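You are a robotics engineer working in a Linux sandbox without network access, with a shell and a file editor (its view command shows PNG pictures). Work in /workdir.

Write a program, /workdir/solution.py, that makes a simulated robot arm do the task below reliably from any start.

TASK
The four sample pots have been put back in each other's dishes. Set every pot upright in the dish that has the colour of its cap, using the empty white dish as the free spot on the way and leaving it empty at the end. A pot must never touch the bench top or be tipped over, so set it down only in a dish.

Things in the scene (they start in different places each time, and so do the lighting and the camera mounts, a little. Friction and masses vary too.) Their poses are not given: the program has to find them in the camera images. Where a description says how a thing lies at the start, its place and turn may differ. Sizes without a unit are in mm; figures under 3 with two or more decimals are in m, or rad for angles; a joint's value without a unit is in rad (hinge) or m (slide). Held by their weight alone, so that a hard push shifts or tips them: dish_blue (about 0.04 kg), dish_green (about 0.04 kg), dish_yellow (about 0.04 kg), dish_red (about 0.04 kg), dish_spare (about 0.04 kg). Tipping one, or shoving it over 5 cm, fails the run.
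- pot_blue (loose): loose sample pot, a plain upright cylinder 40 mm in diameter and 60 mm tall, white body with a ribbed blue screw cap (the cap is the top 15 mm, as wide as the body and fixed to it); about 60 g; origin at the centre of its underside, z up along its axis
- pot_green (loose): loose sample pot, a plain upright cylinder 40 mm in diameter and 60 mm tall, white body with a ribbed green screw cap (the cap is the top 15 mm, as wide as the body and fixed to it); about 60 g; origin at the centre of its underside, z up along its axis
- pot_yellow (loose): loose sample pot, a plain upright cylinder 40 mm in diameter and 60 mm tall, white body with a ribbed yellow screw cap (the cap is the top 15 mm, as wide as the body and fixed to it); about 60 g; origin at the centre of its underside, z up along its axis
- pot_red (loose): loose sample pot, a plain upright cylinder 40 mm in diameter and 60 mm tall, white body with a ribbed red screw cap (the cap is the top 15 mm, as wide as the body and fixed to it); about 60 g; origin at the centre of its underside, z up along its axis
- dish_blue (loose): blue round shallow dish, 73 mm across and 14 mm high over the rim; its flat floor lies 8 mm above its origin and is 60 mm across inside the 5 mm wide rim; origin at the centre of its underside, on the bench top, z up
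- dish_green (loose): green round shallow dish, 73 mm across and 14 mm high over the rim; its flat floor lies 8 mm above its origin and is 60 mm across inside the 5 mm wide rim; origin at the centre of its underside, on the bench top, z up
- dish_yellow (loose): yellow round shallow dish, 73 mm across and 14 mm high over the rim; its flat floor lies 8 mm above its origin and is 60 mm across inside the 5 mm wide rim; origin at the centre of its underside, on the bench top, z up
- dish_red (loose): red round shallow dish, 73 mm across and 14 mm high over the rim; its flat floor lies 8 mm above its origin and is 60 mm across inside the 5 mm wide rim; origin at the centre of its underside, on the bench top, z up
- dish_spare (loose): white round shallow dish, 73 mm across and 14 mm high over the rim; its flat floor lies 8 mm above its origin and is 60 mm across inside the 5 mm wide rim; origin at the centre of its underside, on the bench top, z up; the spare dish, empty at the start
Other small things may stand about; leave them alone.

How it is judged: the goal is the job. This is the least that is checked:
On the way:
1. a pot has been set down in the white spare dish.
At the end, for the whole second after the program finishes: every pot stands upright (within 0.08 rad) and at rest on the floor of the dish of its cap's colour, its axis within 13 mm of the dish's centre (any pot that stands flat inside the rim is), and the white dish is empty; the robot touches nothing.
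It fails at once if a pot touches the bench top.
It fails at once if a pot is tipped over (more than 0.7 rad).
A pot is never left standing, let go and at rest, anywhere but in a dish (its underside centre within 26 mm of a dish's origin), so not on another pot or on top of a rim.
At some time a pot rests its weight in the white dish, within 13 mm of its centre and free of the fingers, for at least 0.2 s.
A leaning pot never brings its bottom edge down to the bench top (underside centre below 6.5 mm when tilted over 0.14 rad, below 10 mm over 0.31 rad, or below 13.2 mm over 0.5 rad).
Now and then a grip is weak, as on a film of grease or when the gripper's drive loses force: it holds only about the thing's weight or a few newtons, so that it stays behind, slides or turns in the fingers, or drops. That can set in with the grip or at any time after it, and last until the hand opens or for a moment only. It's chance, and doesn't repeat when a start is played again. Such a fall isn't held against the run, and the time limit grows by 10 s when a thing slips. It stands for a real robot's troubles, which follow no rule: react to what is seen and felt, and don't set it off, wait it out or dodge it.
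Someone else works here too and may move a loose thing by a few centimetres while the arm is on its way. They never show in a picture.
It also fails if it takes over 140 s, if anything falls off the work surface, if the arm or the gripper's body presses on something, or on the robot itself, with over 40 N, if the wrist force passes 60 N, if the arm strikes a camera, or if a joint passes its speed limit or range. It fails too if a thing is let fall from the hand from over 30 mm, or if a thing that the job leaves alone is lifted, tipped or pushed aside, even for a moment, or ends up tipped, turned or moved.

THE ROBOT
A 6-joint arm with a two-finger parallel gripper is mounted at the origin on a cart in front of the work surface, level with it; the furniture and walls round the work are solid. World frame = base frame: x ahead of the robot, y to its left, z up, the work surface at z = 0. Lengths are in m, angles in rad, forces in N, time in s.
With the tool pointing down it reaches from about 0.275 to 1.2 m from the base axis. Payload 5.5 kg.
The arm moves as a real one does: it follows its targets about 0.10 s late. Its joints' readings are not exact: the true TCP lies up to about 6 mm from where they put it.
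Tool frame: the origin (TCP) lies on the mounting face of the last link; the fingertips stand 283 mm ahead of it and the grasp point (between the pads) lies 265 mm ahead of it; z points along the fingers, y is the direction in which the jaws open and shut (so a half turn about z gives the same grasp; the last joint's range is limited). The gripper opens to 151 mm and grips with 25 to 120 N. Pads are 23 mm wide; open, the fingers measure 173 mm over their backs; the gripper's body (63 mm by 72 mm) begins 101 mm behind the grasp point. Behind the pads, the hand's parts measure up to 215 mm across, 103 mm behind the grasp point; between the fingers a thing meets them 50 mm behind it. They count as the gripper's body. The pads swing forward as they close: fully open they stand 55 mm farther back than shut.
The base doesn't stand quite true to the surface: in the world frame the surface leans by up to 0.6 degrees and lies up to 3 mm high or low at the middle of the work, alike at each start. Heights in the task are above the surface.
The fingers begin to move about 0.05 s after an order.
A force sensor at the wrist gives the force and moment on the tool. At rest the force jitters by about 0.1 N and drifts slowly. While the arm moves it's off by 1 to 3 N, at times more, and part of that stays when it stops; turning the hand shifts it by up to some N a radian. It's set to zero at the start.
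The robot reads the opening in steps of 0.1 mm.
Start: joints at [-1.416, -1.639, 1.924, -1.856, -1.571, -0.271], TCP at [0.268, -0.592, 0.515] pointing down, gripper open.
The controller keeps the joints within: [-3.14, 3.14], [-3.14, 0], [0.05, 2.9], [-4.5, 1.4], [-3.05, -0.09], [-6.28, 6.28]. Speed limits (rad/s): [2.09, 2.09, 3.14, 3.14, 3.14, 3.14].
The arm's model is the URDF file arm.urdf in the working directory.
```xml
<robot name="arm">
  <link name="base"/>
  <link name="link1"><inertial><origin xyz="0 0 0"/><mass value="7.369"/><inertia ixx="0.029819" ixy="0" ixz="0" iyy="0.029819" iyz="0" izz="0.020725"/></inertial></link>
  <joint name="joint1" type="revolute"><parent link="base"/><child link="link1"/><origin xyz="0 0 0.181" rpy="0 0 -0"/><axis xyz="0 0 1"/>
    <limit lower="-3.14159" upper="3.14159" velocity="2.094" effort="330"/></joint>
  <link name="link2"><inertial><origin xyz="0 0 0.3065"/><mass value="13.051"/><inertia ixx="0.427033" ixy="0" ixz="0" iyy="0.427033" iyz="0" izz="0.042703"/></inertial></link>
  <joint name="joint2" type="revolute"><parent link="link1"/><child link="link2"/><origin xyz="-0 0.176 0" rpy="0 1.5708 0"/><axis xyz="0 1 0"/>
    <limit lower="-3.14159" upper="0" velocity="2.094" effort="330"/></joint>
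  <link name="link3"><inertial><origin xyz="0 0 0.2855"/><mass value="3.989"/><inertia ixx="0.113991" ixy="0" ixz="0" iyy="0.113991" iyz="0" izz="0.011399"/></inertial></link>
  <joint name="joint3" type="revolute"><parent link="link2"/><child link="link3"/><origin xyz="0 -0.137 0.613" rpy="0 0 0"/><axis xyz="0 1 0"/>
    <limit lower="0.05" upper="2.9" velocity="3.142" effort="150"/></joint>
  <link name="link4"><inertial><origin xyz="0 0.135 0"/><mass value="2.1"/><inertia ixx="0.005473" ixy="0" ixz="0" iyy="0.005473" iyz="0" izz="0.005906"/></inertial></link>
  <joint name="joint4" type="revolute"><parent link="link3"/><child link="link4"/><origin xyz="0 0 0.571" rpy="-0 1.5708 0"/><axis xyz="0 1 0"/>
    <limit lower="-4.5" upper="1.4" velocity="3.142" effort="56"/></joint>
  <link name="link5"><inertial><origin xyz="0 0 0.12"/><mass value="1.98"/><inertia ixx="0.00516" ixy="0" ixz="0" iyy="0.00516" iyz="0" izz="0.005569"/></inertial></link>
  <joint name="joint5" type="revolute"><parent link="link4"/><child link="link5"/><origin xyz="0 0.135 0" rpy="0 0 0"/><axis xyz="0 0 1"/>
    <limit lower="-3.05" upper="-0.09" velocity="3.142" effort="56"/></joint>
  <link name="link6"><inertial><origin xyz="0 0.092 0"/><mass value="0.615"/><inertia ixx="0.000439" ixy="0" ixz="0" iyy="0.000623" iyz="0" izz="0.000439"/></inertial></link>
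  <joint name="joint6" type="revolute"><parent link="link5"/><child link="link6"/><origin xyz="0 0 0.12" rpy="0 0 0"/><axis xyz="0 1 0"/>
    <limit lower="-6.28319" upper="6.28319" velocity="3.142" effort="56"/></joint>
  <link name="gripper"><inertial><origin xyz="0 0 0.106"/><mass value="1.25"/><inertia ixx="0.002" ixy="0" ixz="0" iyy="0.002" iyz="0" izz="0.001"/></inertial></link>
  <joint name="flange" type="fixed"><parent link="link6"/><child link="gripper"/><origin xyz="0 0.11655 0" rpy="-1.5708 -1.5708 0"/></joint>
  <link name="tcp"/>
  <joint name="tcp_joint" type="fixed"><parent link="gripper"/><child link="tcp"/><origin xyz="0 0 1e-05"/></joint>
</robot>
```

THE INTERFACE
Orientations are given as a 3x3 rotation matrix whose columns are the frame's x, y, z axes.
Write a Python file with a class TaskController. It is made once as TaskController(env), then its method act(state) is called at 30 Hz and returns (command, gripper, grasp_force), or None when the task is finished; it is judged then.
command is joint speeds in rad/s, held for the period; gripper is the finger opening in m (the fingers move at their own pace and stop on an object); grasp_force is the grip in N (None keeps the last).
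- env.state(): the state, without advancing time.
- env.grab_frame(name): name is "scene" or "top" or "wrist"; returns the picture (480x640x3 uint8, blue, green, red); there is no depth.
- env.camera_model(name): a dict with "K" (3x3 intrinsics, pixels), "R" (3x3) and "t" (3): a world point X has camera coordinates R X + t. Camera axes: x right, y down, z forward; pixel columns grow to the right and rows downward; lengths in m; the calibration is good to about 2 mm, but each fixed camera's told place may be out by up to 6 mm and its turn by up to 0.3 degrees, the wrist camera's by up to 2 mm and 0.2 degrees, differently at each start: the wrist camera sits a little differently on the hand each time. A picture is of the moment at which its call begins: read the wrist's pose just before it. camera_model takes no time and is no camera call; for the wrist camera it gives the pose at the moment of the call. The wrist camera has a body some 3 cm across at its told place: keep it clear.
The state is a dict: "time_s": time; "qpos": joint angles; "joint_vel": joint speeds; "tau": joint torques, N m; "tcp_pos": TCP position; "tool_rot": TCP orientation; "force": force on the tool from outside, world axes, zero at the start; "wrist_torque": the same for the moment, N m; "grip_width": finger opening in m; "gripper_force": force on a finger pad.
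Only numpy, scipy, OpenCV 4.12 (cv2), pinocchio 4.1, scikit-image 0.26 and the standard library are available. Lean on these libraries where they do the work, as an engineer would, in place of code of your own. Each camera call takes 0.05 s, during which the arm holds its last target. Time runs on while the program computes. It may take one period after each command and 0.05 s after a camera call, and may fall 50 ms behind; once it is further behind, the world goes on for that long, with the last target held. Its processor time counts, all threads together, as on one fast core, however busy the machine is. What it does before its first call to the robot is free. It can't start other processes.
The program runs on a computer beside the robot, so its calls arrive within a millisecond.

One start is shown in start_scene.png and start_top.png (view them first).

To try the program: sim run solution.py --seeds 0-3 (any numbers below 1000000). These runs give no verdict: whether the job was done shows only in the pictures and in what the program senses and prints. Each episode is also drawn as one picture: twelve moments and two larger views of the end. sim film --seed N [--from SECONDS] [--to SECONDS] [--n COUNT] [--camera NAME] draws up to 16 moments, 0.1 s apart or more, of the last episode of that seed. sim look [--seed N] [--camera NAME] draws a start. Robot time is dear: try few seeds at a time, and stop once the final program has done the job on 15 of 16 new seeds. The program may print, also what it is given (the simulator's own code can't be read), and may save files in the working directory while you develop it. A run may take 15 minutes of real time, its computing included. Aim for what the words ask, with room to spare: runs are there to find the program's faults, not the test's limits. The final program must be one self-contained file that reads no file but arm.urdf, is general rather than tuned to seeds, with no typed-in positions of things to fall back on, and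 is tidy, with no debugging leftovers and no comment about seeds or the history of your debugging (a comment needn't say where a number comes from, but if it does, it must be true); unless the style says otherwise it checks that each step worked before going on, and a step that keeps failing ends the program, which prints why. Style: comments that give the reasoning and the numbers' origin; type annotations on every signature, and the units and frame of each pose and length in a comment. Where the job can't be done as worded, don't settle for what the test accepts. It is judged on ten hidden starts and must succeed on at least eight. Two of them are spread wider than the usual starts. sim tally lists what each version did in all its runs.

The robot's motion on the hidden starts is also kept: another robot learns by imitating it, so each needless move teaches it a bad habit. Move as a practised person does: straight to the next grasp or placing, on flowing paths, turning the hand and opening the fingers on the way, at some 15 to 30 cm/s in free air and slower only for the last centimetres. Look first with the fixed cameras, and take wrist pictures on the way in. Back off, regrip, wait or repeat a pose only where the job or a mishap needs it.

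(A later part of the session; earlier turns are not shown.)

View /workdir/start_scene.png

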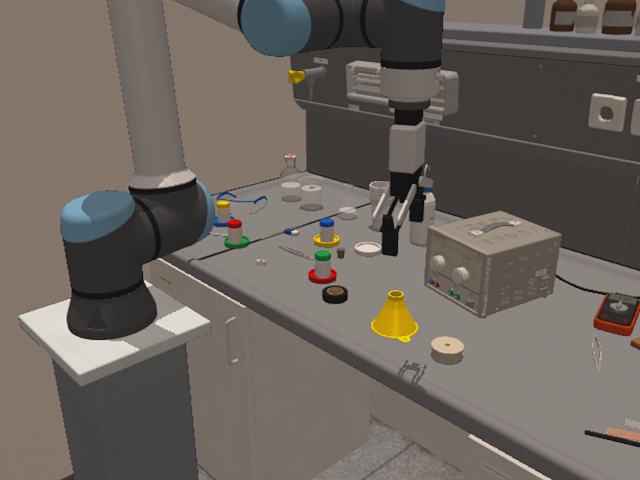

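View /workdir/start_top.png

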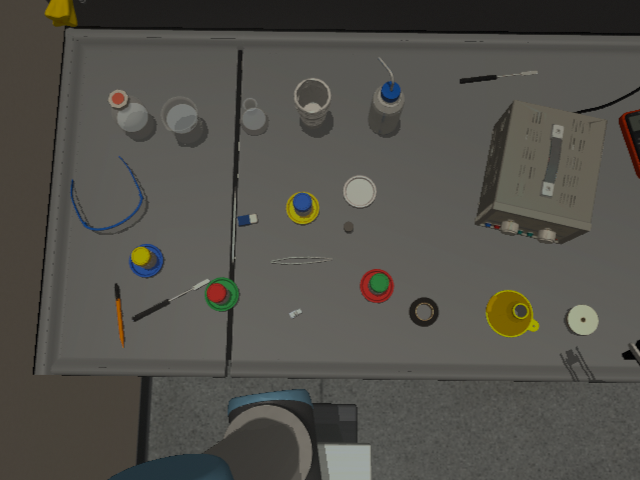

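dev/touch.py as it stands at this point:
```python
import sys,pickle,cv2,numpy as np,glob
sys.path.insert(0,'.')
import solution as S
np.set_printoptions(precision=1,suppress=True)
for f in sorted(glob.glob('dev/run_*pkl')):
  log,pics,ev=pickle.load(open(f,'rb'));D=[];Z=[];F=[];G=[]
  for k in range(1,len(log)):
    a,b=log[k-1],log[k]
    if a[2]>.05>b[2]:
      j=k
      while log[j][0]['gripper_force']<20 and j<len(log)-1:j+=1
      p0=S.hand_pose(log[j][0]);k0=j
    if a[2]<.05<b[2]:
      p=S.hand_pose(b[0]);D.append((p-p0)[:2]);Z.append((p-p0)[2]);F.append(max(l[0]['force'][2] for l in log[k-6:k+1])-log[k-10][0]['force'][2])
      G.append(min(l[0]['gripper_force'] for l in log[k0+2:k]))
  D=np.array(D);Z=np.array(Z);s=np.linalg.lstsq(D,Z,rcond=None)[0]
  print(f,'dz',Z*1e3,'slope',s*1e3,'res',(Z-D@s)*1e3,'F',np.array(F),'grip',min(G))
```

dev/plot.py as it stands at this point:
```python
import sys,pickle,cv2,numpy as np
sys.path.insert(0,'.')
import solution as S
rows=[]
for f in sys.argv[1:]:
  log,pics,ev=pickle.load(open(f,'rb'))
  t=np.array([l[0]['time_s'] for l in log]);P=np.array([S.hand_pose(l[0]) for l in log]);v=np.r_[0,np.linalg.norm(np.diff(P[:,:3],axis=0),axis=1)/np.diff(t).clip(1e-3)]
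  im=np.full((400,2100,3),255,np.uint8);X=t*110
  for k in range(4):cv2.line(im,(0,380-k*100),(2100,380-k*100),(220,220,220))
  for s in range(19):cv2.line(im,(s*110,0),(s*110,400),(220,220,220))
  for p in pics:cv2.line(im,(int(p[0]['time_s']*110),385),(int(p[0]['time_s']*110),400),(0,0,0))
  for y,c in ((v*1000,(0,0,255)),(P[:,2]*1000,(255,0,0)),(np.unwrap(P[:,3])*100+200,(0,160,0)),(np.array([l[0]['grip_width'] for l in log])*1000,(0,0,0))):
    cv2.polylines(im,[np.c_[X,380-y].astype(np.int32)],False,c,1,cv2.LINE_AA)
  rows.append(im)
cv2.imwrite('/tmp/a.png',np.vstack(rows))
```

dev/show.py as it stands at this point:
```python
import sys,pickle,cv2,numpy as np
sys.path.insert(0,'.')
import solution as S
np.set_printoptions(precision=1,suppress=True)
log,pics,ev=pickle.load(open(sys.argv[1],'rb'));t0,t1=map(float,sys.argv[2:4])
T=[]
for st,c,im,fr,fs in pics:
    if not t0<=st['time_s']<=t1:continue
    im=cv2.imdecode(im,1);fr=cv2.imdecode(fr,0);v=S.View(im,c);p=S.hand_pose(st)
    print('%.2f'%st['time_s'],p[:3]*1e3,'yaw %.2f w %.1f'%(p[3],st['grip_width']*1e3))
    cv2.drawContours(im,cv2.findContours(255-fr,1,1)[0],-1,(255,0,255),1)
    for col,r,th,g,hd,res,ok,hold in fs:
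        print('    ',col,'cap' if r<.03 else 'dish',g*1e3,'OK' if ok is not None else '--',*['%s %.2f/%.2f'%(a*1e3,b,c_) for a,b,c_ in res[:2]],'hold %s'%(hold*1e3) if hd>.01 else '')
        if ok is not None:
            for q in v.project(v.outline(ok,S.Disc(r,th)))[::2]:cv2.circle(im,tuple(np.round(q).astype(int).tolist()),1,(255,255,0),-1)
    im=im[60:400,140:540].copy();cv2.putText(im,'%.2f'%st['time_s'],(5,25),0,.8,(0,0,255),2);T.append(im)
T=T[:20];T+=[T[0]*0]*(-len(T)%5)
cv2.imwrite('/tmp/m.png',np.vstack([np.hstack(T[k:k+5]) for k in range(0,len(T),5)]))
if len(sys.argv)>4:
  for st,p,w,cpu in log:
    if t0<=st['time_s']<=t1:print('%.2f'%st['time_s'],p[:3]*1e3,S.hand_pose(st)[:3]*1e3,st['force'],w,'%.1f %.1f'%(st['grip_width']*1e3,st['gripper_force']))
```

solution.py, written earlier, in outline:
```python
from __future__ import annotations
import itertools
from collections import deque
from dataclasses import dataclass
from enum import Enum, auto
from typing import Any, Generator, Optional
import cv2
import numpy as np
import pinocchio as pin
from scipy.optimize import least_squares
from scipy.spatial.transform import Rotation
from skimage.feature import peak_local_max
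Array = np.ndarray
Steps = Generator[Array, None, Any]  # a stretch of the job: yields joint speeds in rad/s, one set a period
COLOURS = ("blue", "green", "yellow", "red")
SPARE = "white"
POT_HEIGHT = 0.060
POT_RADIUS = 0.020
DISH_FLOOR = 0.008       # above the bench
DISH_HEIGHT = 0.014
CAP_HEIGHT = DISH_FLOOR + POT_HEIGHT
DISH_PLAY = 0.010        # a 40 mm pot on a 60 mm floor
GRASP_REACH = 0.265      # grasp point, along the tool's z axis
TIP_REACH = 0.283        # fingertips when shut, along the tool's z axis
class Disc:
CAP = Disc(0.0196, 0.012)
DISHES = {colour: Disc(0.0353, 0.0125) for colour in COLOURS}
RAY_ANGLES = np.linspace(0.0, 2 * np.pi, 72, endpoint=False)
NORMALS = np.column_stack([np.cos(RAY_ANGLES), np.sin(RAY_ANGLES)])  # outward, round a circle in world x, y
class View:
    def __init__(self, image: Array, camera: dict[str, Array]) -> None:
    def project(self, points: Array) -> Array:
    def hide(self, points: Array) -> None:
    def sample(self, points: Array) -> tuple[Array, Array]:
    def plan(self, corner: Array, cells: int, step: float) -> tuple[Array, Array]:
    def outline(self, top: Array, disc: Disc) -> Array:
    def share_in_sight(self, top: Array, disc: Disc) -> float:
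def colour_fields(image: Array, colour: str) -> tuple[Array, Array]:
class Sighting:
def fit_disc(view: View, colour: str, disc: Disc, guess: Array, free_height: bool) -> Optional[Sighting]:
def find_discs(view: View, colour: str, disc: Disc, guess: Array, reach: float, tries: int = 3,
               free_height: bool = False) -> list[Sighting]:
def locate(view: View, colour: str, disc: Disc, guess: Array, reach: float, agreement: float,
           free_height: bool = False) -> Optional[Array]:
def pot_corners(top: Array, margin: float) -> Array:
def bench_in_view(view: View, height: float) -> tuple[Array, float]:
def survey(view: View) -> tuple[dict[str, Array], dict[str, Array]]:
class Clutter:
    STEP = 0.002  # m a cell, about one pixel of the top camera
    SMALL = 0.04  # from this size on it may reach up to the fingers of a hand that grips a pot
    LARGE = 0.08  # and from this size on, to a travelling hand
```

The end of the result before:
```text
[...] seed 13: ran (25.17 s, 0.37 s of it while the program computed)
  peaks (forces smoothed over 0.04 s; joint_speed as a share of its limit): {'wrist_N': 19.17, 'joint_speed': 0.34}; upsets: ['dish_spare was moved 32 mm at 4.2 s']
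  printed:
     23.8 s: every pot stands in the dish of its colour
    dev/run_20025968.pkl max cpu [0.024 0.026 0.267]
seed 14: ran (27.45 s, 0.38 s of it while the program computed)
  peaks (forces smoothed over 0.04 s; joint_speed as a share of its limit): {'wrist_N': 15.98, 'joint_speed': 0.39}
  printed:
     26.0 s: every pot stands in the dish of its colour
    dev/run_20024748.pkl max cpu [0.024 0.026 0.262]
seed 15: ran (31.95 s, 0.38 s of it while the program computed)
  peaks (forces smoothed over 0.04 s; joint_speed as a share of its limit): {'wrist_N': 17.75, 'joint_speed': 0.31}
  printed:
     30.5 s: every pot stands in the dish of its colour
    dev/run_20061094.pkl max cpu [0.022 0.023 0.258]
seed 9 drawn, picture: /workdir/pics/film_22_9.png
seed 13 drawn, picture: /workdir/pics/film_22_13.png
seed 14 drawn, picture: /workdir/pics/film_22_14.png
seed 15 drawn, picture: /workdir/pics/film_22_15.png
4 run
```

```bash
cd /workdir; python dev/touch.py; cat > dev/stats.py <<'E'
import sys,pickle,cv2,numpy as np,glob,collections
sys.path.insert(0,'.')
import solution as S
np.set_printoptions(precision=2,suppress=True)
A=collections.defaultdict(list);off=[];gx=[]
for f in sorted(glob.glob('dev/run_*pkl')):
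  log,pics,ev=pickle.load(open(f,'rb'));last=None;prev=None
  for st,c,im,fr,fs in pics:
    p=S.hand_pose(st)
    for col,r,th,g,hd,res,ok,hold in fs:
      if r>.03 and ok is not None:last=(col,ok)
      kind='held' if hd else 'white' if col=='white' else 'dish' if r>.03 else 'cap'
      if kind=='cap' and len(fs)==1 and .046<st['grip_width']<.06 and p[2]<.06 and ok is not None:
        off.append(np.linalg.norm((ok-last[1])[:2])*1e3);kind='rel_own' if col==last[0] else 'rel'
      if hd:gx.append(hold[0]*1e3)
      if np.linalg.norm(p[:2]-g[:2])<.04:
        A[kind].append((res[0][1],res[0][1]/max(res[0][2],.01),ok is not None) if res else (0,0,0))
for k,v in A.items():
  v=np.array(v);print(k,len(v),'fail',(v[:,2]==0).sum(),'support',np.sort(v[:,0])[:5],'ratio',np.sort(v[:,1])[:5])
print('offset in dish mm',np.percentile(off,[50,90,100]),'hold x',np.percentile(gx,[0,50,100]))
E
python dev/stats.py; python dev/plot.py dev/run_*.pkl
cat > dev/fault.py <<'E'
import sys;sys.path.insert(0,'/workdir/dev');sys.path.insert(0,'/workdir')
import numpy as np, dbg, solution as S
class TaskController(dbg.TaskController):
    """carry 1: pot stays behind; 3: momentary slide; 5: dropped in mid-carry; also wrong estimates."""
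    n=0;t0=None;k=0;picks=0
    def _place(s,pot,dish):
        s.n+=1;s.t0=s.state['time_s'];s.k=0
        if s.n==4: s.dishes[dish]=s.dishes[dish]+[.035,.02,0];print('corrupt dish')
        return (yield from super()._place(pot,dish))
    def _pick(s,pot):
        s.picks+=1;s.t0=None
        if s.picks==3:
            d=np.array([.03,-.035,0]);s.pots[pot]=s.pots[pot]+d;h=s.homes[pot];s.dishes[h]=s.dishes[h]+d;print('corrupt pot')
        return (yield from super()._pick(pot))
    def tamper(s,st,r):
        if s.t0 is None or r[1]>.05:return r
        t=st['time_s']-s.t0
        for n,start,ticks,w in ((1,.05,9,.0405),(3,.75,1,.0402),(5,.8,6,.042)):
            if s.n==n and t>start and s.k<ticks:
                if s.k==0:print('inject',n,round(st['time_s'],2))
                s.k+=1;return r[0],w,r[2]
        return r
E
mv dev/run_* dev/old; sim run dev/fault.py --seeds 16-18
```

View /tmp/a.png

```text
dev/run_20024748.pkl dz [ 0.8 -3.6  1.5 -1.   1.3] slope [-6.6  3.4] res [-0.2 -0.2 -0.2 -0.2 -0.2] F [21.4 18.8 21.4 20.6 20.2] grip 30.387631058692932
dev/run_20025968.pkl dz [-0.   1.3 -1.  -1.8  0.6] slope [-6.2  3.5] res [-0.2 -0.2 -0.2 -0.2 -0.1] F [18.1 25.7 16.3 16.7 19.1] grip 30.401074290275574
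dev/run_20050644.pkl dz [ 1.5 -2.8 -0.4  1.7 -1. ] slope [-6.3  3.4] res [-0.2 -0.2 -0.3 -0.2 -0.2] F [18.5 15.2 18.1 23.2 16.9] grip 30.385887622833252
dev/run_20061094.pkl dz [-1.5  0.4  0.5 -2.  -1.7  3.1] slope [-6.3  3.4] res [-0.2 -0.2 -0.2 -0.2 -0.2 -0.2] F [18.2 20.1 20.8 13.6 17.4 22.4] grip 30.394166707992554
cap 63 fail 0 support [0.51 0.57 0.58 0.61 0.64] ratio [0.58 0.64 0.67 0.69 0.75]
dish 94 fail 0 support [0.39 0.4  0.4  0.4  0.42] ratio [0.82 0.91 0.98 1.   1.  ]
held 135 fail 3 support [0.33 0.33 0.38 0.46 0.56] ratio [0.47 0.48 0.54 0.73 0.82]
white 30 fail 0 support [0.38 0.39 0.4  0.4  0.42] ratio [0.72 0.84 0.89 0.91 0.91]
rel 5 fail 0 support [0.93 0.93 0.94 0.94 1.  ] ratio [0.93 1.   1.   1.01 1.01]
rel_own 16 fail 0 support [0.81 0.82 0.82 0.82 0.82] ratio [0.86 0.87 0.88 0.88 0.88]
offset in dish mm [1.44 2.3  2.66] hold x [-0.82  0.25  0.84]
seed 16: ran (24.13 s, 0.38 s of it while the program computed)
  peaks (forces smoothed over 0.04 s; joint_speed as a share of its limit): {'wrist_N': 16.18, 'joint_speed': 0.29}; upsets: ['dish_spare was moved 20 mm at 2.5 s']
  printed:
    inject 1 3.38
      3.5 s: the grip on the yellow pot is weak; setting it back to grip it anew
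      7.0 s: the yellow pot stands in the white dish
    corrupt pot
    inject 3 10.44
     12.2 s: the green pot stands in the green dish
    corrupt dish
     17.2 s: the yellow pot stands in the yellow dish
    inject 5 19.93
     20.4 s: the red pot has slipped out of the fingers
     22.7 s: giving up: the red pot is nowhere to be seen standing upright
    dev/run_20144798.pkl max cpu [0.031 0.033 0.341]
seed 17: stopped at 14.94 s: the force at the wrist passed 60 N (14.94 s, 0.29 s of it while the program computed)
  peaks (forces smoothed over 0.04 s; joint_speed as a share of its limit): {'wrist_N': 60.93, 'joint_speed': 0.48}
  printed:
    inject 1 3.01
      3.2 s: the grip on the blue pot is weak; setting it back to grip it anew
      5.1 s: the grip on the blue pot is weak; setting it back to grip it anew
    corrupt pot
    inject 3 9.69
      9.9 s: the grip on the blue pot is weak; setting it back to grip it anew
    corrupt dish
seed 18: ran (36.23 s, 0.44 s of it while the program computed)
  peaks (forces smoothed over 0.04 s; joint_speed as a share of its limit): {'wrist_N': 25.01, 'joint_speed': 0.43}; upsets: ['dish_spare was moved 35 mm at 5.9 s']
  printed:
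    inject 1 3.45
      3.6 s: the grip on the yellow pot is weak; setting it back to grip it anew
      7.7 s: the yellow pot stands in the white dish
    corrupt pot
    inject 3 11.47
     11.8 s: the grip on the green pot is weak; setting it back to grip it anew
    corrupt dish
     16.7 s: the green pot stands in the green dish
    inject 5 19.53
     20.1 s: the red pot has slipped out of the fingers
     24.2 s: the red pot stands in the red dish
     28.8 s: the blue pot stands in the blue dish
     33.9 s: the yellow pot stands in the yellow dish
     34.8 s: every pot stands in the dish of its colour
    dev/run_20188543.pkl max cpu [0.032 0.036 0.334]
seed 16 drawn, picture: /workdir/pics/film_25_16.png
seed 17 drawn, picture: /workdir/pics/film_25_17.png
seed 18 drawn, picture: /workdir/pics/film_25_18.png
3 run
```

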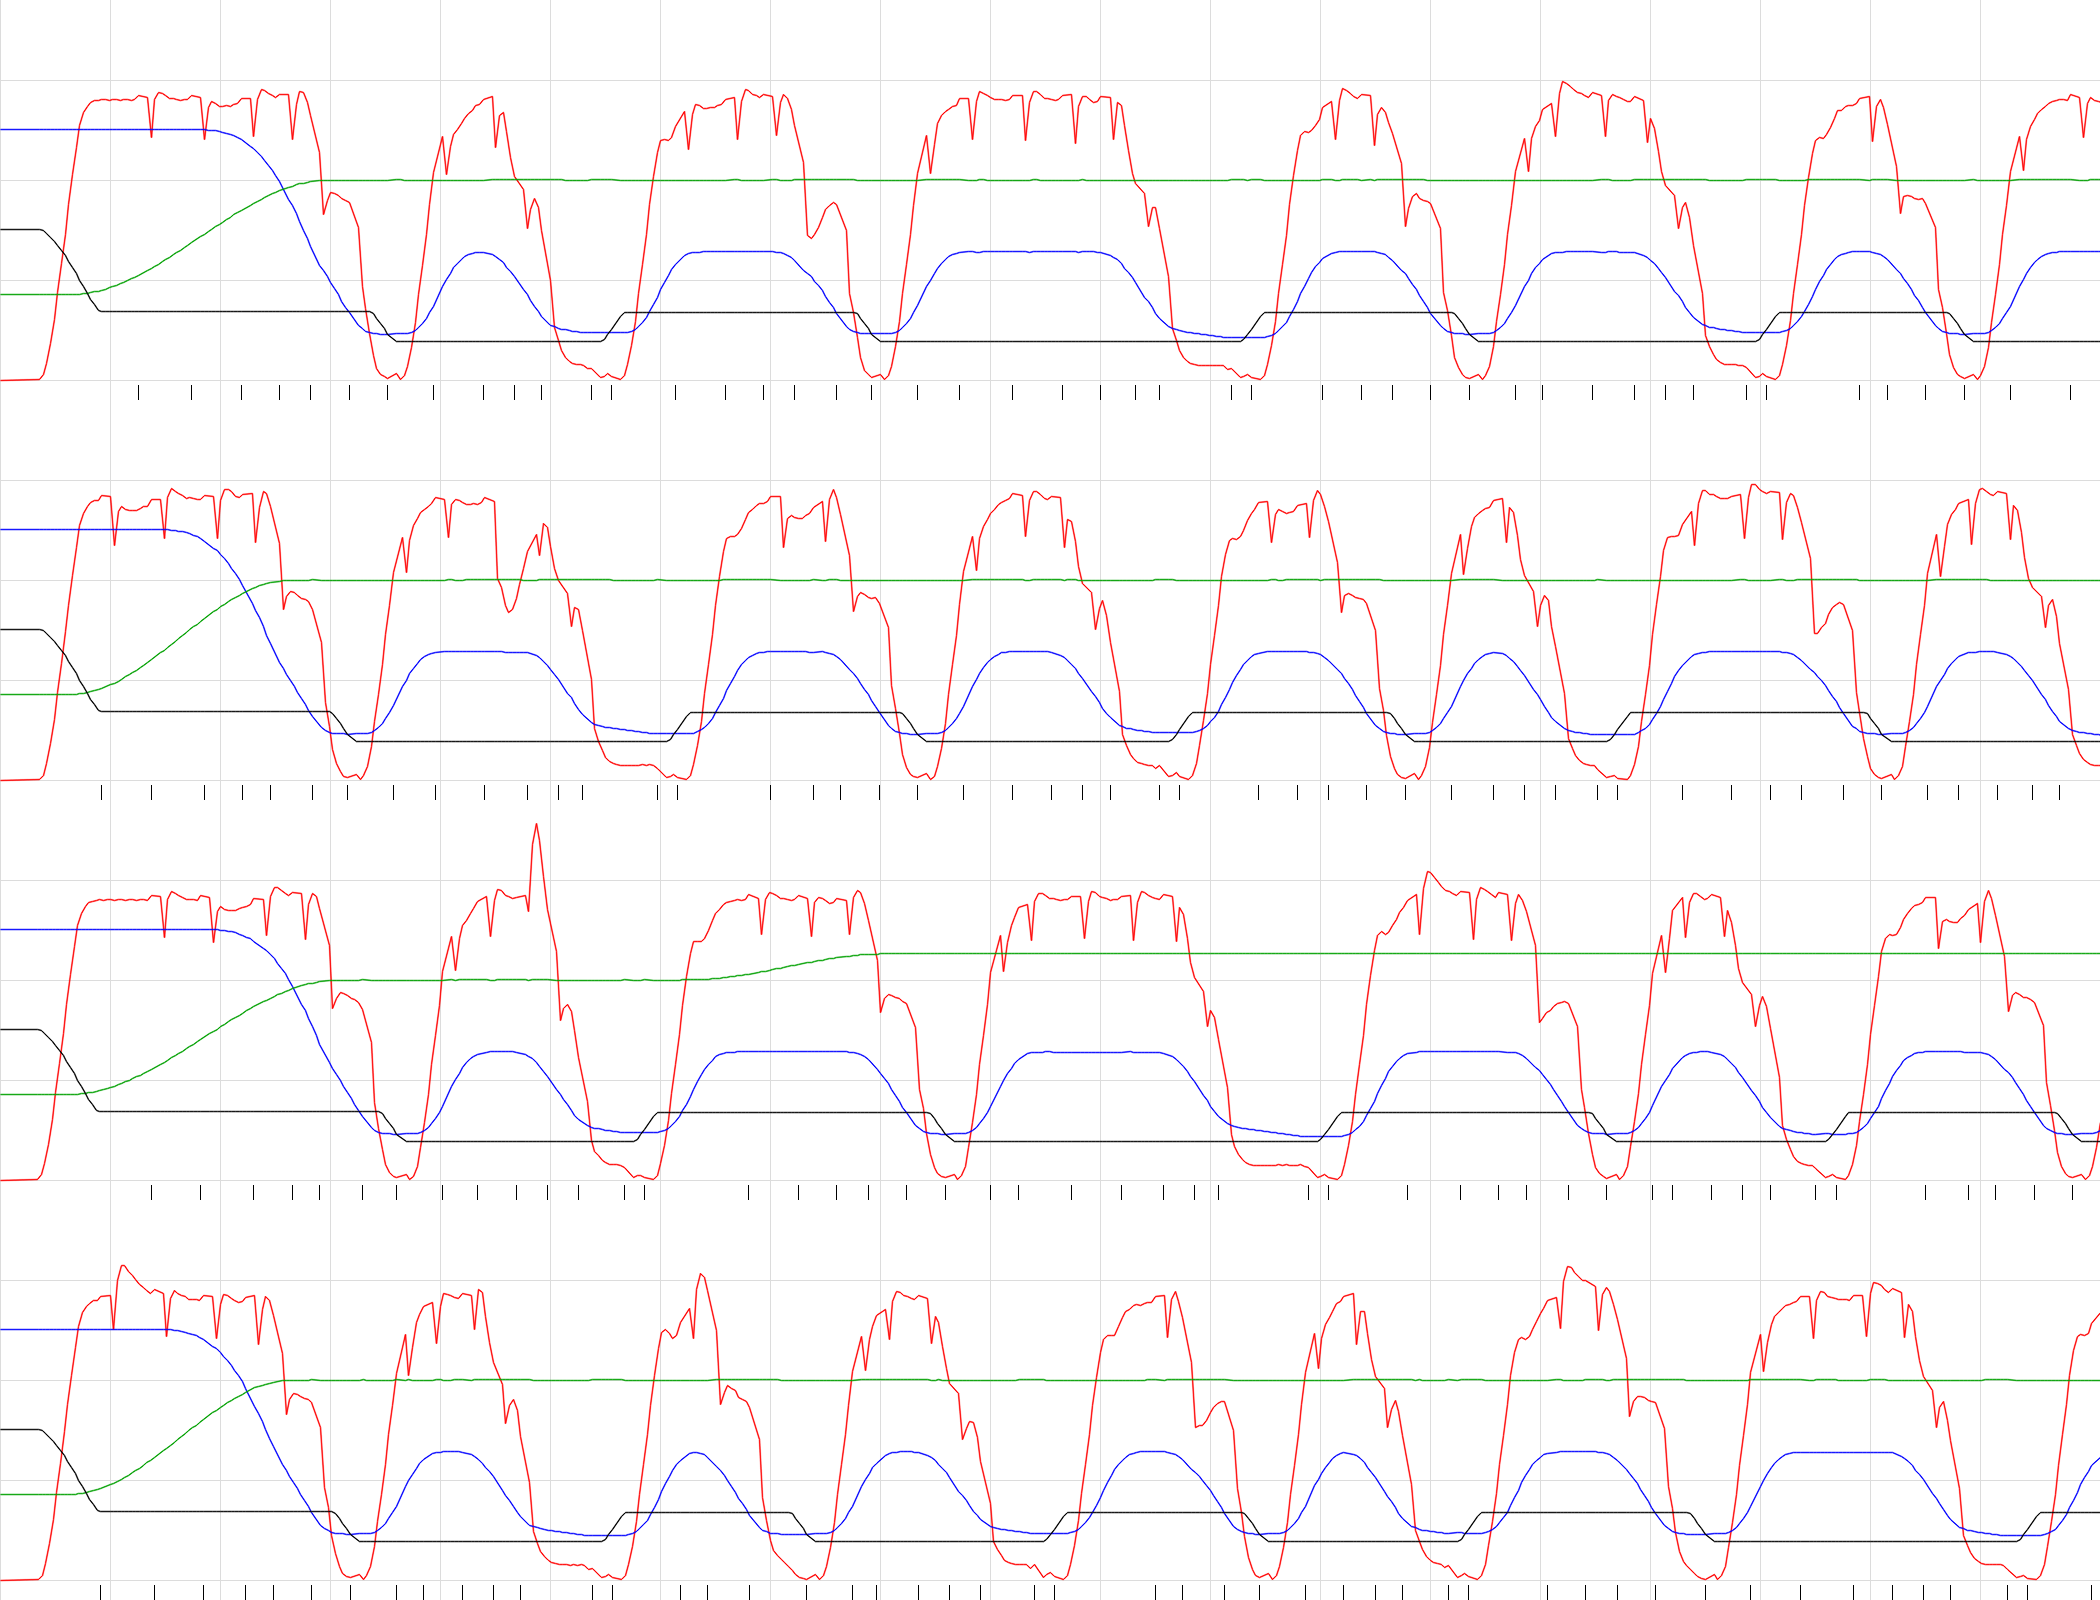

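```bash
cd /workdir; sim film --seed 17 --from 9.6 --to 15 --n 16 --camera wrist; python dev/show.py dev/run_20144798.pkl 19 23;  ls -t pics | head -1
```

View /tmp/m.png

```text
picture: /workdir/pics/part_0_17.png
19.01 [601.6 232.7  45.9] yaw -0.00 w 45.8
     red cap [602.1 233.   68. ] OK [602.3 233.   68. ] 0.92/0.86 
     blue dish [596.8 232.2  14. ] OK [596.6 232.   14. ] 0.40/0.39 
19.43 [601.5 232.   73.9] yaw -0.00 w 38.9
     red cap [602.2 232.   96. ] OK [600.  232.4  91.1] 0.69/0.67 hold [ 0.7  0.  22.1]
     white dish [707.5   2.6  14. ] -- [705.4   2.1  14. ] 0.18/0.18 
19.84 [635.4 160.1 127.9] yaw 0.00 w 38.9
     red cap [636.1 160.1 149.9] OK [633.5 160.3 144.3] 0.69/0.67 hold [ 0.7  0.  22.1]
     white dish [707.5   2.6  14. ] OK [705.6   2.9  14. ] 1.00/1.00 [639.7  36.3  14. ] 0.15/1.00 
20.19 [674.5  71.2 127.4] yaw -0.00 w 40.5
     red cap [675.2  71.1 149.4] -- hold [ 0.7  0.  22.1]
     red cap [675.2  71.1 137.4] -- hold [ 0.7  0.  22.1]
     red cap [675.2  71.1 125.4] -- hold [ 0.7  0.  22.1]
     white dish [705.6   2.9  14. ] OK [706.7   2.6  14. ] 1.00/1.00 [706.6  10.2  14. ] 0.33/1.00 
20.64 [700.2  14.5 104.4] yaw -0.00 w 50.3
     red cap [684.7  49.9  60. ] -- [682.1 106.4  60. ] 0.29/0.79 [679.5 135.6  60. ] 0.17/1.00 
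21.86 [654.9  49.8 230.1] yaw 0.00 w 67.9
     red cap [684.7  49.9  60. ] -- [675.8 111.9  60. ] 0.19/1.00 [672.8 137.3  60. ] 0.17/1.00 
22.71 [574.9  49.9 230.1] yaw 0.00 w 67.9
     red cap [684.7  49.9  60. ] -- [668.  110.9  60. ] 0.19/1.00 [667.4 136.6  60. ] 0.18/1.00 
part_0_17.png
```

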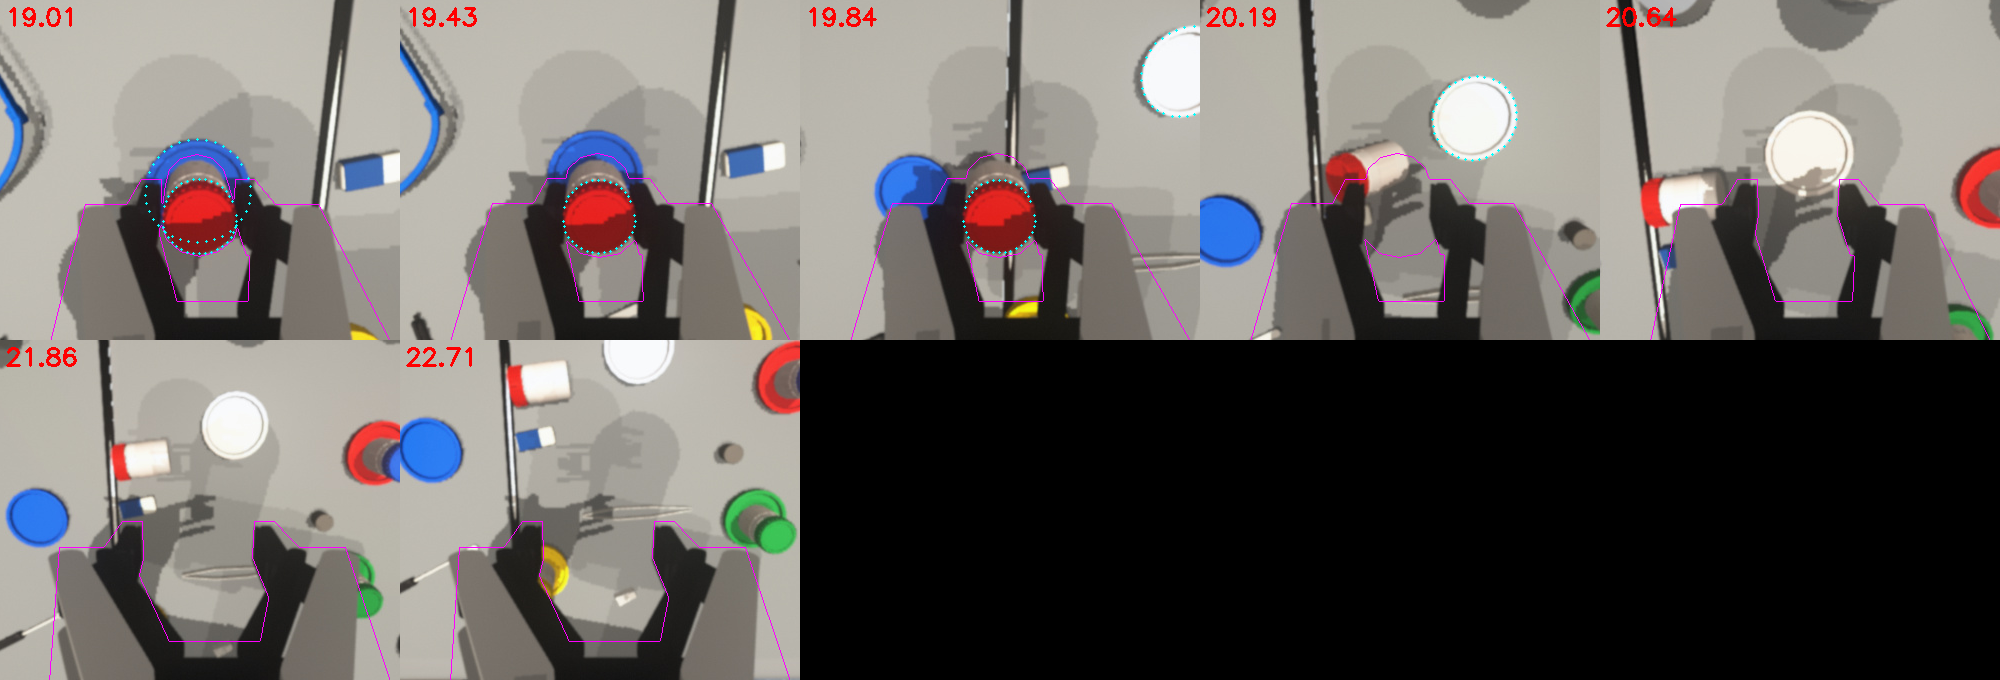

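View /workdir/pics/part_0_17.png

```bash
cd /workdir; python dev/show.py dev/run_20188543.pkl 3 7.8 | cut -c1-140;  python dev/show.py dev/run_20188543.pkl 11 15| cut -c1-140
```

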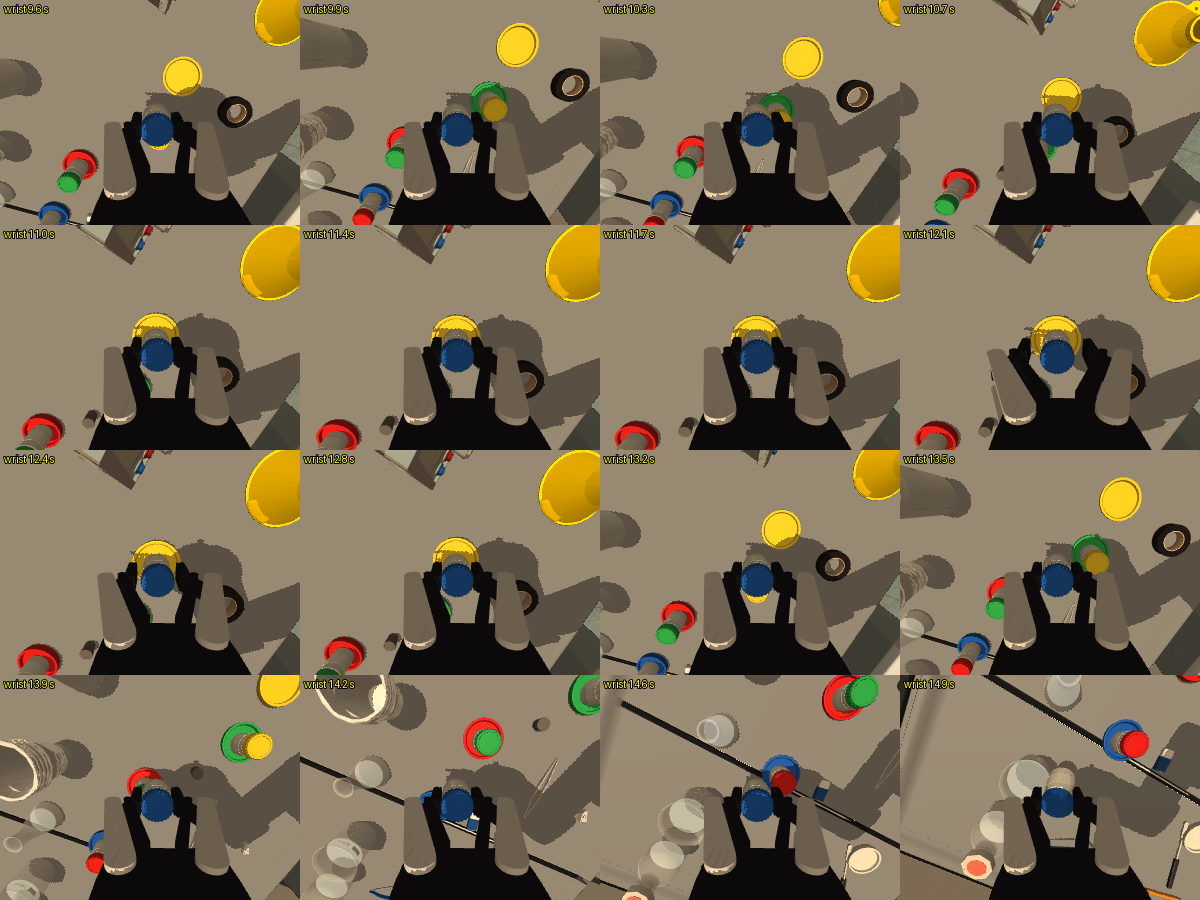

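```text
3.30 [ 466.3 -105.6   46. ] yaw -0.00 w 45.8
     yellow cap [ 466.7 -105.7   68. ] OK [ 466.3 -105.8   68. ] 0.90/0.86 
     green dish [ 460.2 -104.5   14. ] OK [ 459.9 -104.6   14. ] 0.40/0.39 
3.75 [ 466.3 -105.6   59.8] yaw -0.00 w 40.5
     yellow cap [ 466.4 -105.6   81.8] OK [ 463.8 -106.    64. ] 0.75/0.75 hold [ 0.1 -0.  22. ]
     green dish [ 459.9 -104.6   14. ] OK [ 459.9 -104.8   14. ] 0.43/0.43 
4.07 [ 461.2 -105.2   77.9] yaw 0.00 w 37.6
     yellow cap [ 461.3 -105.2   88. ] OK [ 458.7 -105.6   71.7] 0.71/0.69 hold [ 0.1 -0.  10.1]
     green dish [ 459.9 -104.8   14. ] OK [ 460.1 -104.7   14. ] 0.51/0.51 
4.18 [ 460.  -104.9   68.8] yaw -0.00 w 37.8
     yellow cap [ 460.1 -104.9   68.9] OK [ 457.6 -105.2   63.2] 0.71/0.69 hold [ 0.1 -0.   0.1]
     green dish [ 460.1 -104.7   14. ] OK [ 460.1 -104.7   14. ] 0.50/0.50 
4.30 [ 460.6 -105.2   69.3] yaw -0.00 w 37.6
     yellow cap [ 460.7 -105.2   69.4] OK [ 458.1 -105.6   63.2] 0.71/0.71 hold [ 0.1 -0.   0.1]
     green dish [ 460.1 -104.7   14. ] OK [ 460.  -104.7   14. ] 0.49/0.49 
4.48 [ 460.8 -105.3   69.2] yaw -0.00 w 49.3
     yellow cap [ 460.7 -105.2   68. ] OK [ 460.5 -105.6   68. ] 1.00/1.00 
4.57 [ 460.8 -105.3   69.2] yaw -0.00 w 62.6
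     yellow cap [ 460.5 -105.6   68. ] OK [ 460.6 -105.6   68. ] 1.00/1.00 
     green dish [ 460.  -104.7   14. ] OK [ 460.2 -104.7   14. ] 0.68/0.65 
4.85 [ 461.  -105.9   62.8] yaw 0.00 w 67.9
     yellow cap [ 460.6 -105.6   68. ] OK [ 460.9 -105.5   68. ] 1.00/1.00 
     green dish [ 460.2 -104.7   14. ] OK [ 460.2 -104.7   14. ] 0.72/0.68 
5.17 [ 460.6 -105.5   46. ] yaw -0.00 w 45.8
     yellow cap [ 460.9 -105.5   68. ] OK [ 460.7 -105.6   68. ] 0.90/0.86 
     green dish [ 460.2 -104.7   14. ] OK [ 460.  -104.8   14. ] 0.43/0.43 
5.58 [ 460.6 -106.    74. ] yaw -0.00 w 38.8
     yellow cap [ 460.7 -106.    96. ] OK [ 458.4 -106.3   91.3] 0.69/0.67 hold [ 0.1 -0.  22. ]
     white dish [ 572.1 -305.5   14. ] OK [ 569.9 -309.3   14. ] 0.44/0.44 
5.90 [ 485.2 -154.1  125.7] yaw -0.04 w 38.8
     yellow cap [ 485.3 -154.1  147.7] OK [ 483.1 -154.3  143.1] 0.71/0.67 hold [ 0.1 -0.  22. ]
     white dish [ 569.9 -309.3   14. ] OK [ 601.  -292.9   14. ] 1.00/1.00 [ 498.9 -248.4   14. ] 0.18/1.00 
6.25 [ 554.6 -227.7  127.8] yaw -0.29 w 38.8
     yellow cap [ 554.7 -227.8  149.8] OK [ 552.5 -227.4  144.8] 0.71/0.67 hold [ 0.1 -0.  22. ]
     white dish [ 601.  -292.9   14. ] OK [ 602.6 -292.8   14. ] 0.99/1.00 [ 529.4 -311.7   14. ] 0.17/1.00 
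6.53 [ 594.7 -281.4  103. ] yaw -0.42 w 38.8
     yellow cap [ 594.8 -281.4  125. ] OK [ 592.7 -280.8  120.2] 0.71/0.67 hold [ 0.1 -0.  22. ]
     white dish [ 602.6 -292.8   14. ] OK [ 603.2 -291.9   14. ] 0.67/0.69 [ 568.8 -358.9   14. ] 0.17/1.00 
6.78 [ 602.3 -291.9   62.9] yaw -0.44 w 38.8
     yellow cap [ 602.4 -292.    84.9] OK [ 600.2 -291.3   80.1] 0.71/0.67 hold [ 0.1 -0.  22. ]
     white dish [ 603.2 -291.9   14. ] OK [ 603.  -291.4   14. ] 0.49/0.49 [ 674.1 -233.4   14. ] 0.14/1.00 
7.47 [ 603.3 -291.7   44.4] yaw -0.44 w 38.9
     yellow cap [ 603.4 -291.7   66.4] OK [ 601.2 -291.    61.6] 0.72/0.67 hold [ 0.1 -0.  22. ]
     white dish [ 603.  -291.4   14. ] OK [ 603.2 -291.6   14. ] 0.43/0.43 [ 587.2 -364.9   14. ] 0.29/0.78 
7.65 [ 603.1 -291.5   44.4] yaw -0.44 w 50.5
     yellow cap [ 603.4 -291.7   68. ] OK [ 604.  -292.1   68. ] 0.96/0.93 
11.02 [649.  248.5  73.9] yaw -0.70 w 38.8
     green cap [649.4 248.2  96. ] OK [648.  249.2  92.1] 0.72/0.67 hold [ 0.4 -0.  22.1]
     green dish [ 460.  -104.8   14. ] -- 
11.47 [607.8 170.2 128.1] yaw -0.70 w 38.8
     green cap [608.2 170.  150.2] OK [606.6 171.  145.9] 0.71/0.68 hold [ 0.4 -0.  22.1]
     green dish [ 460.  -104.8   14. ] -- 
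12.08 [583.3 126.1 128. ] yaw -0.70 w 38.8
     green cap [583.6 125.9 150.1] OK [582.  126.8 145.5] 0.72/0.68 hold [ 0.4 -0.  22.1]
     red dish [647.8 250.2  14. ] OK [650.5 251.3  14. ] 0.92/1.00 
12.33 [615.4 185.6 127.6] yaw -0.73 w 38.8
     green cap [615.7 185.3 149.6] OK [614.2 186.4 145.1] 0.71/0.65 hold [ 0.4 -0.  22.1]
     red dish [650.5 251.3  14. ] OK [650.  251.8  14. ] 0.65/0.65 
12.62 [644.9 241.9 101.6] yaw -0.78 w 38.8
     green cap [645.2 241.6 123.7] OK [643.9 242.7 119.5] 0.74/0.67 hold [ 0.4 -0.  22.1]
     red dish [650.  251.8  14. ] OK [648.9 251.1  14. ] 0.54/0.54 
12.87 [648.9 251.6  60.8] yaw -0.79 w 38.8
     green cap [649.2 251.2  82.8] OK [648.  252.3  78.8] 0.72/0.67 hold [ 0.4 -0.  22.1]
     red dish [648.9 251.1  14. ] OK [648.5 250.5  14. ] 0.49/0.49 
13.22 [648.8 251.   46.3] yaw -0.79 w 38.8
     green cap [649.1 250.7  68.4] OK [647.8 251.8  64.5] 0.72/0.67 hold [ 0.4 -0.  22.1]
     red dish [648.5 250.5  14. ] OK [648.2 250.3  14. ] 0.43/0.43 
13.40 [648.5 251.1  46.4] yaw -0.79 w 50.5
     green cap [649.1 250.7  68. ] OK [649.  250.9  68. ] 0.99/0.94 
13.48 [648.4 251.   46.3] yaw -0.79 w 63.8
     green cap [649.  250.9  68. ] OK [649.  250.8  68. ] 1.00/1.00 
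     red dish [648.2 250.3  14. ] OK [648.4 250.4  14. ] 0.58/0.56 
13.83 [649.  250.8  46. ] yaw -0.79 w 45.8
     green cap [649.  250.8  68. ] OK [649.  250.8  68. ] 0.93/0.86 
     red dish [648.4 250.4  14. ] OK [648.4 250.4  14. ] 0.43/0.43 
14.25 [648.3 250.2  73.9] yaw -0.79 w 38.8
     green cap [648.3 250.1  95.9] OK [647.1 251.2  92.2] 0.72/0.65 hold [ 0.  0. 22.]
     green dish [495.  -84.8  14. ] -- 
14.60 [624.  194.9 127. ] yaw -0.79 w 38.8
     green cap [624.  194.9 149. ] OK [622.8 195.9 145.1] 0.74/0.65 hold [ 0.  0. 22.]
     green dish [495.  -84.8  14. ] --
```

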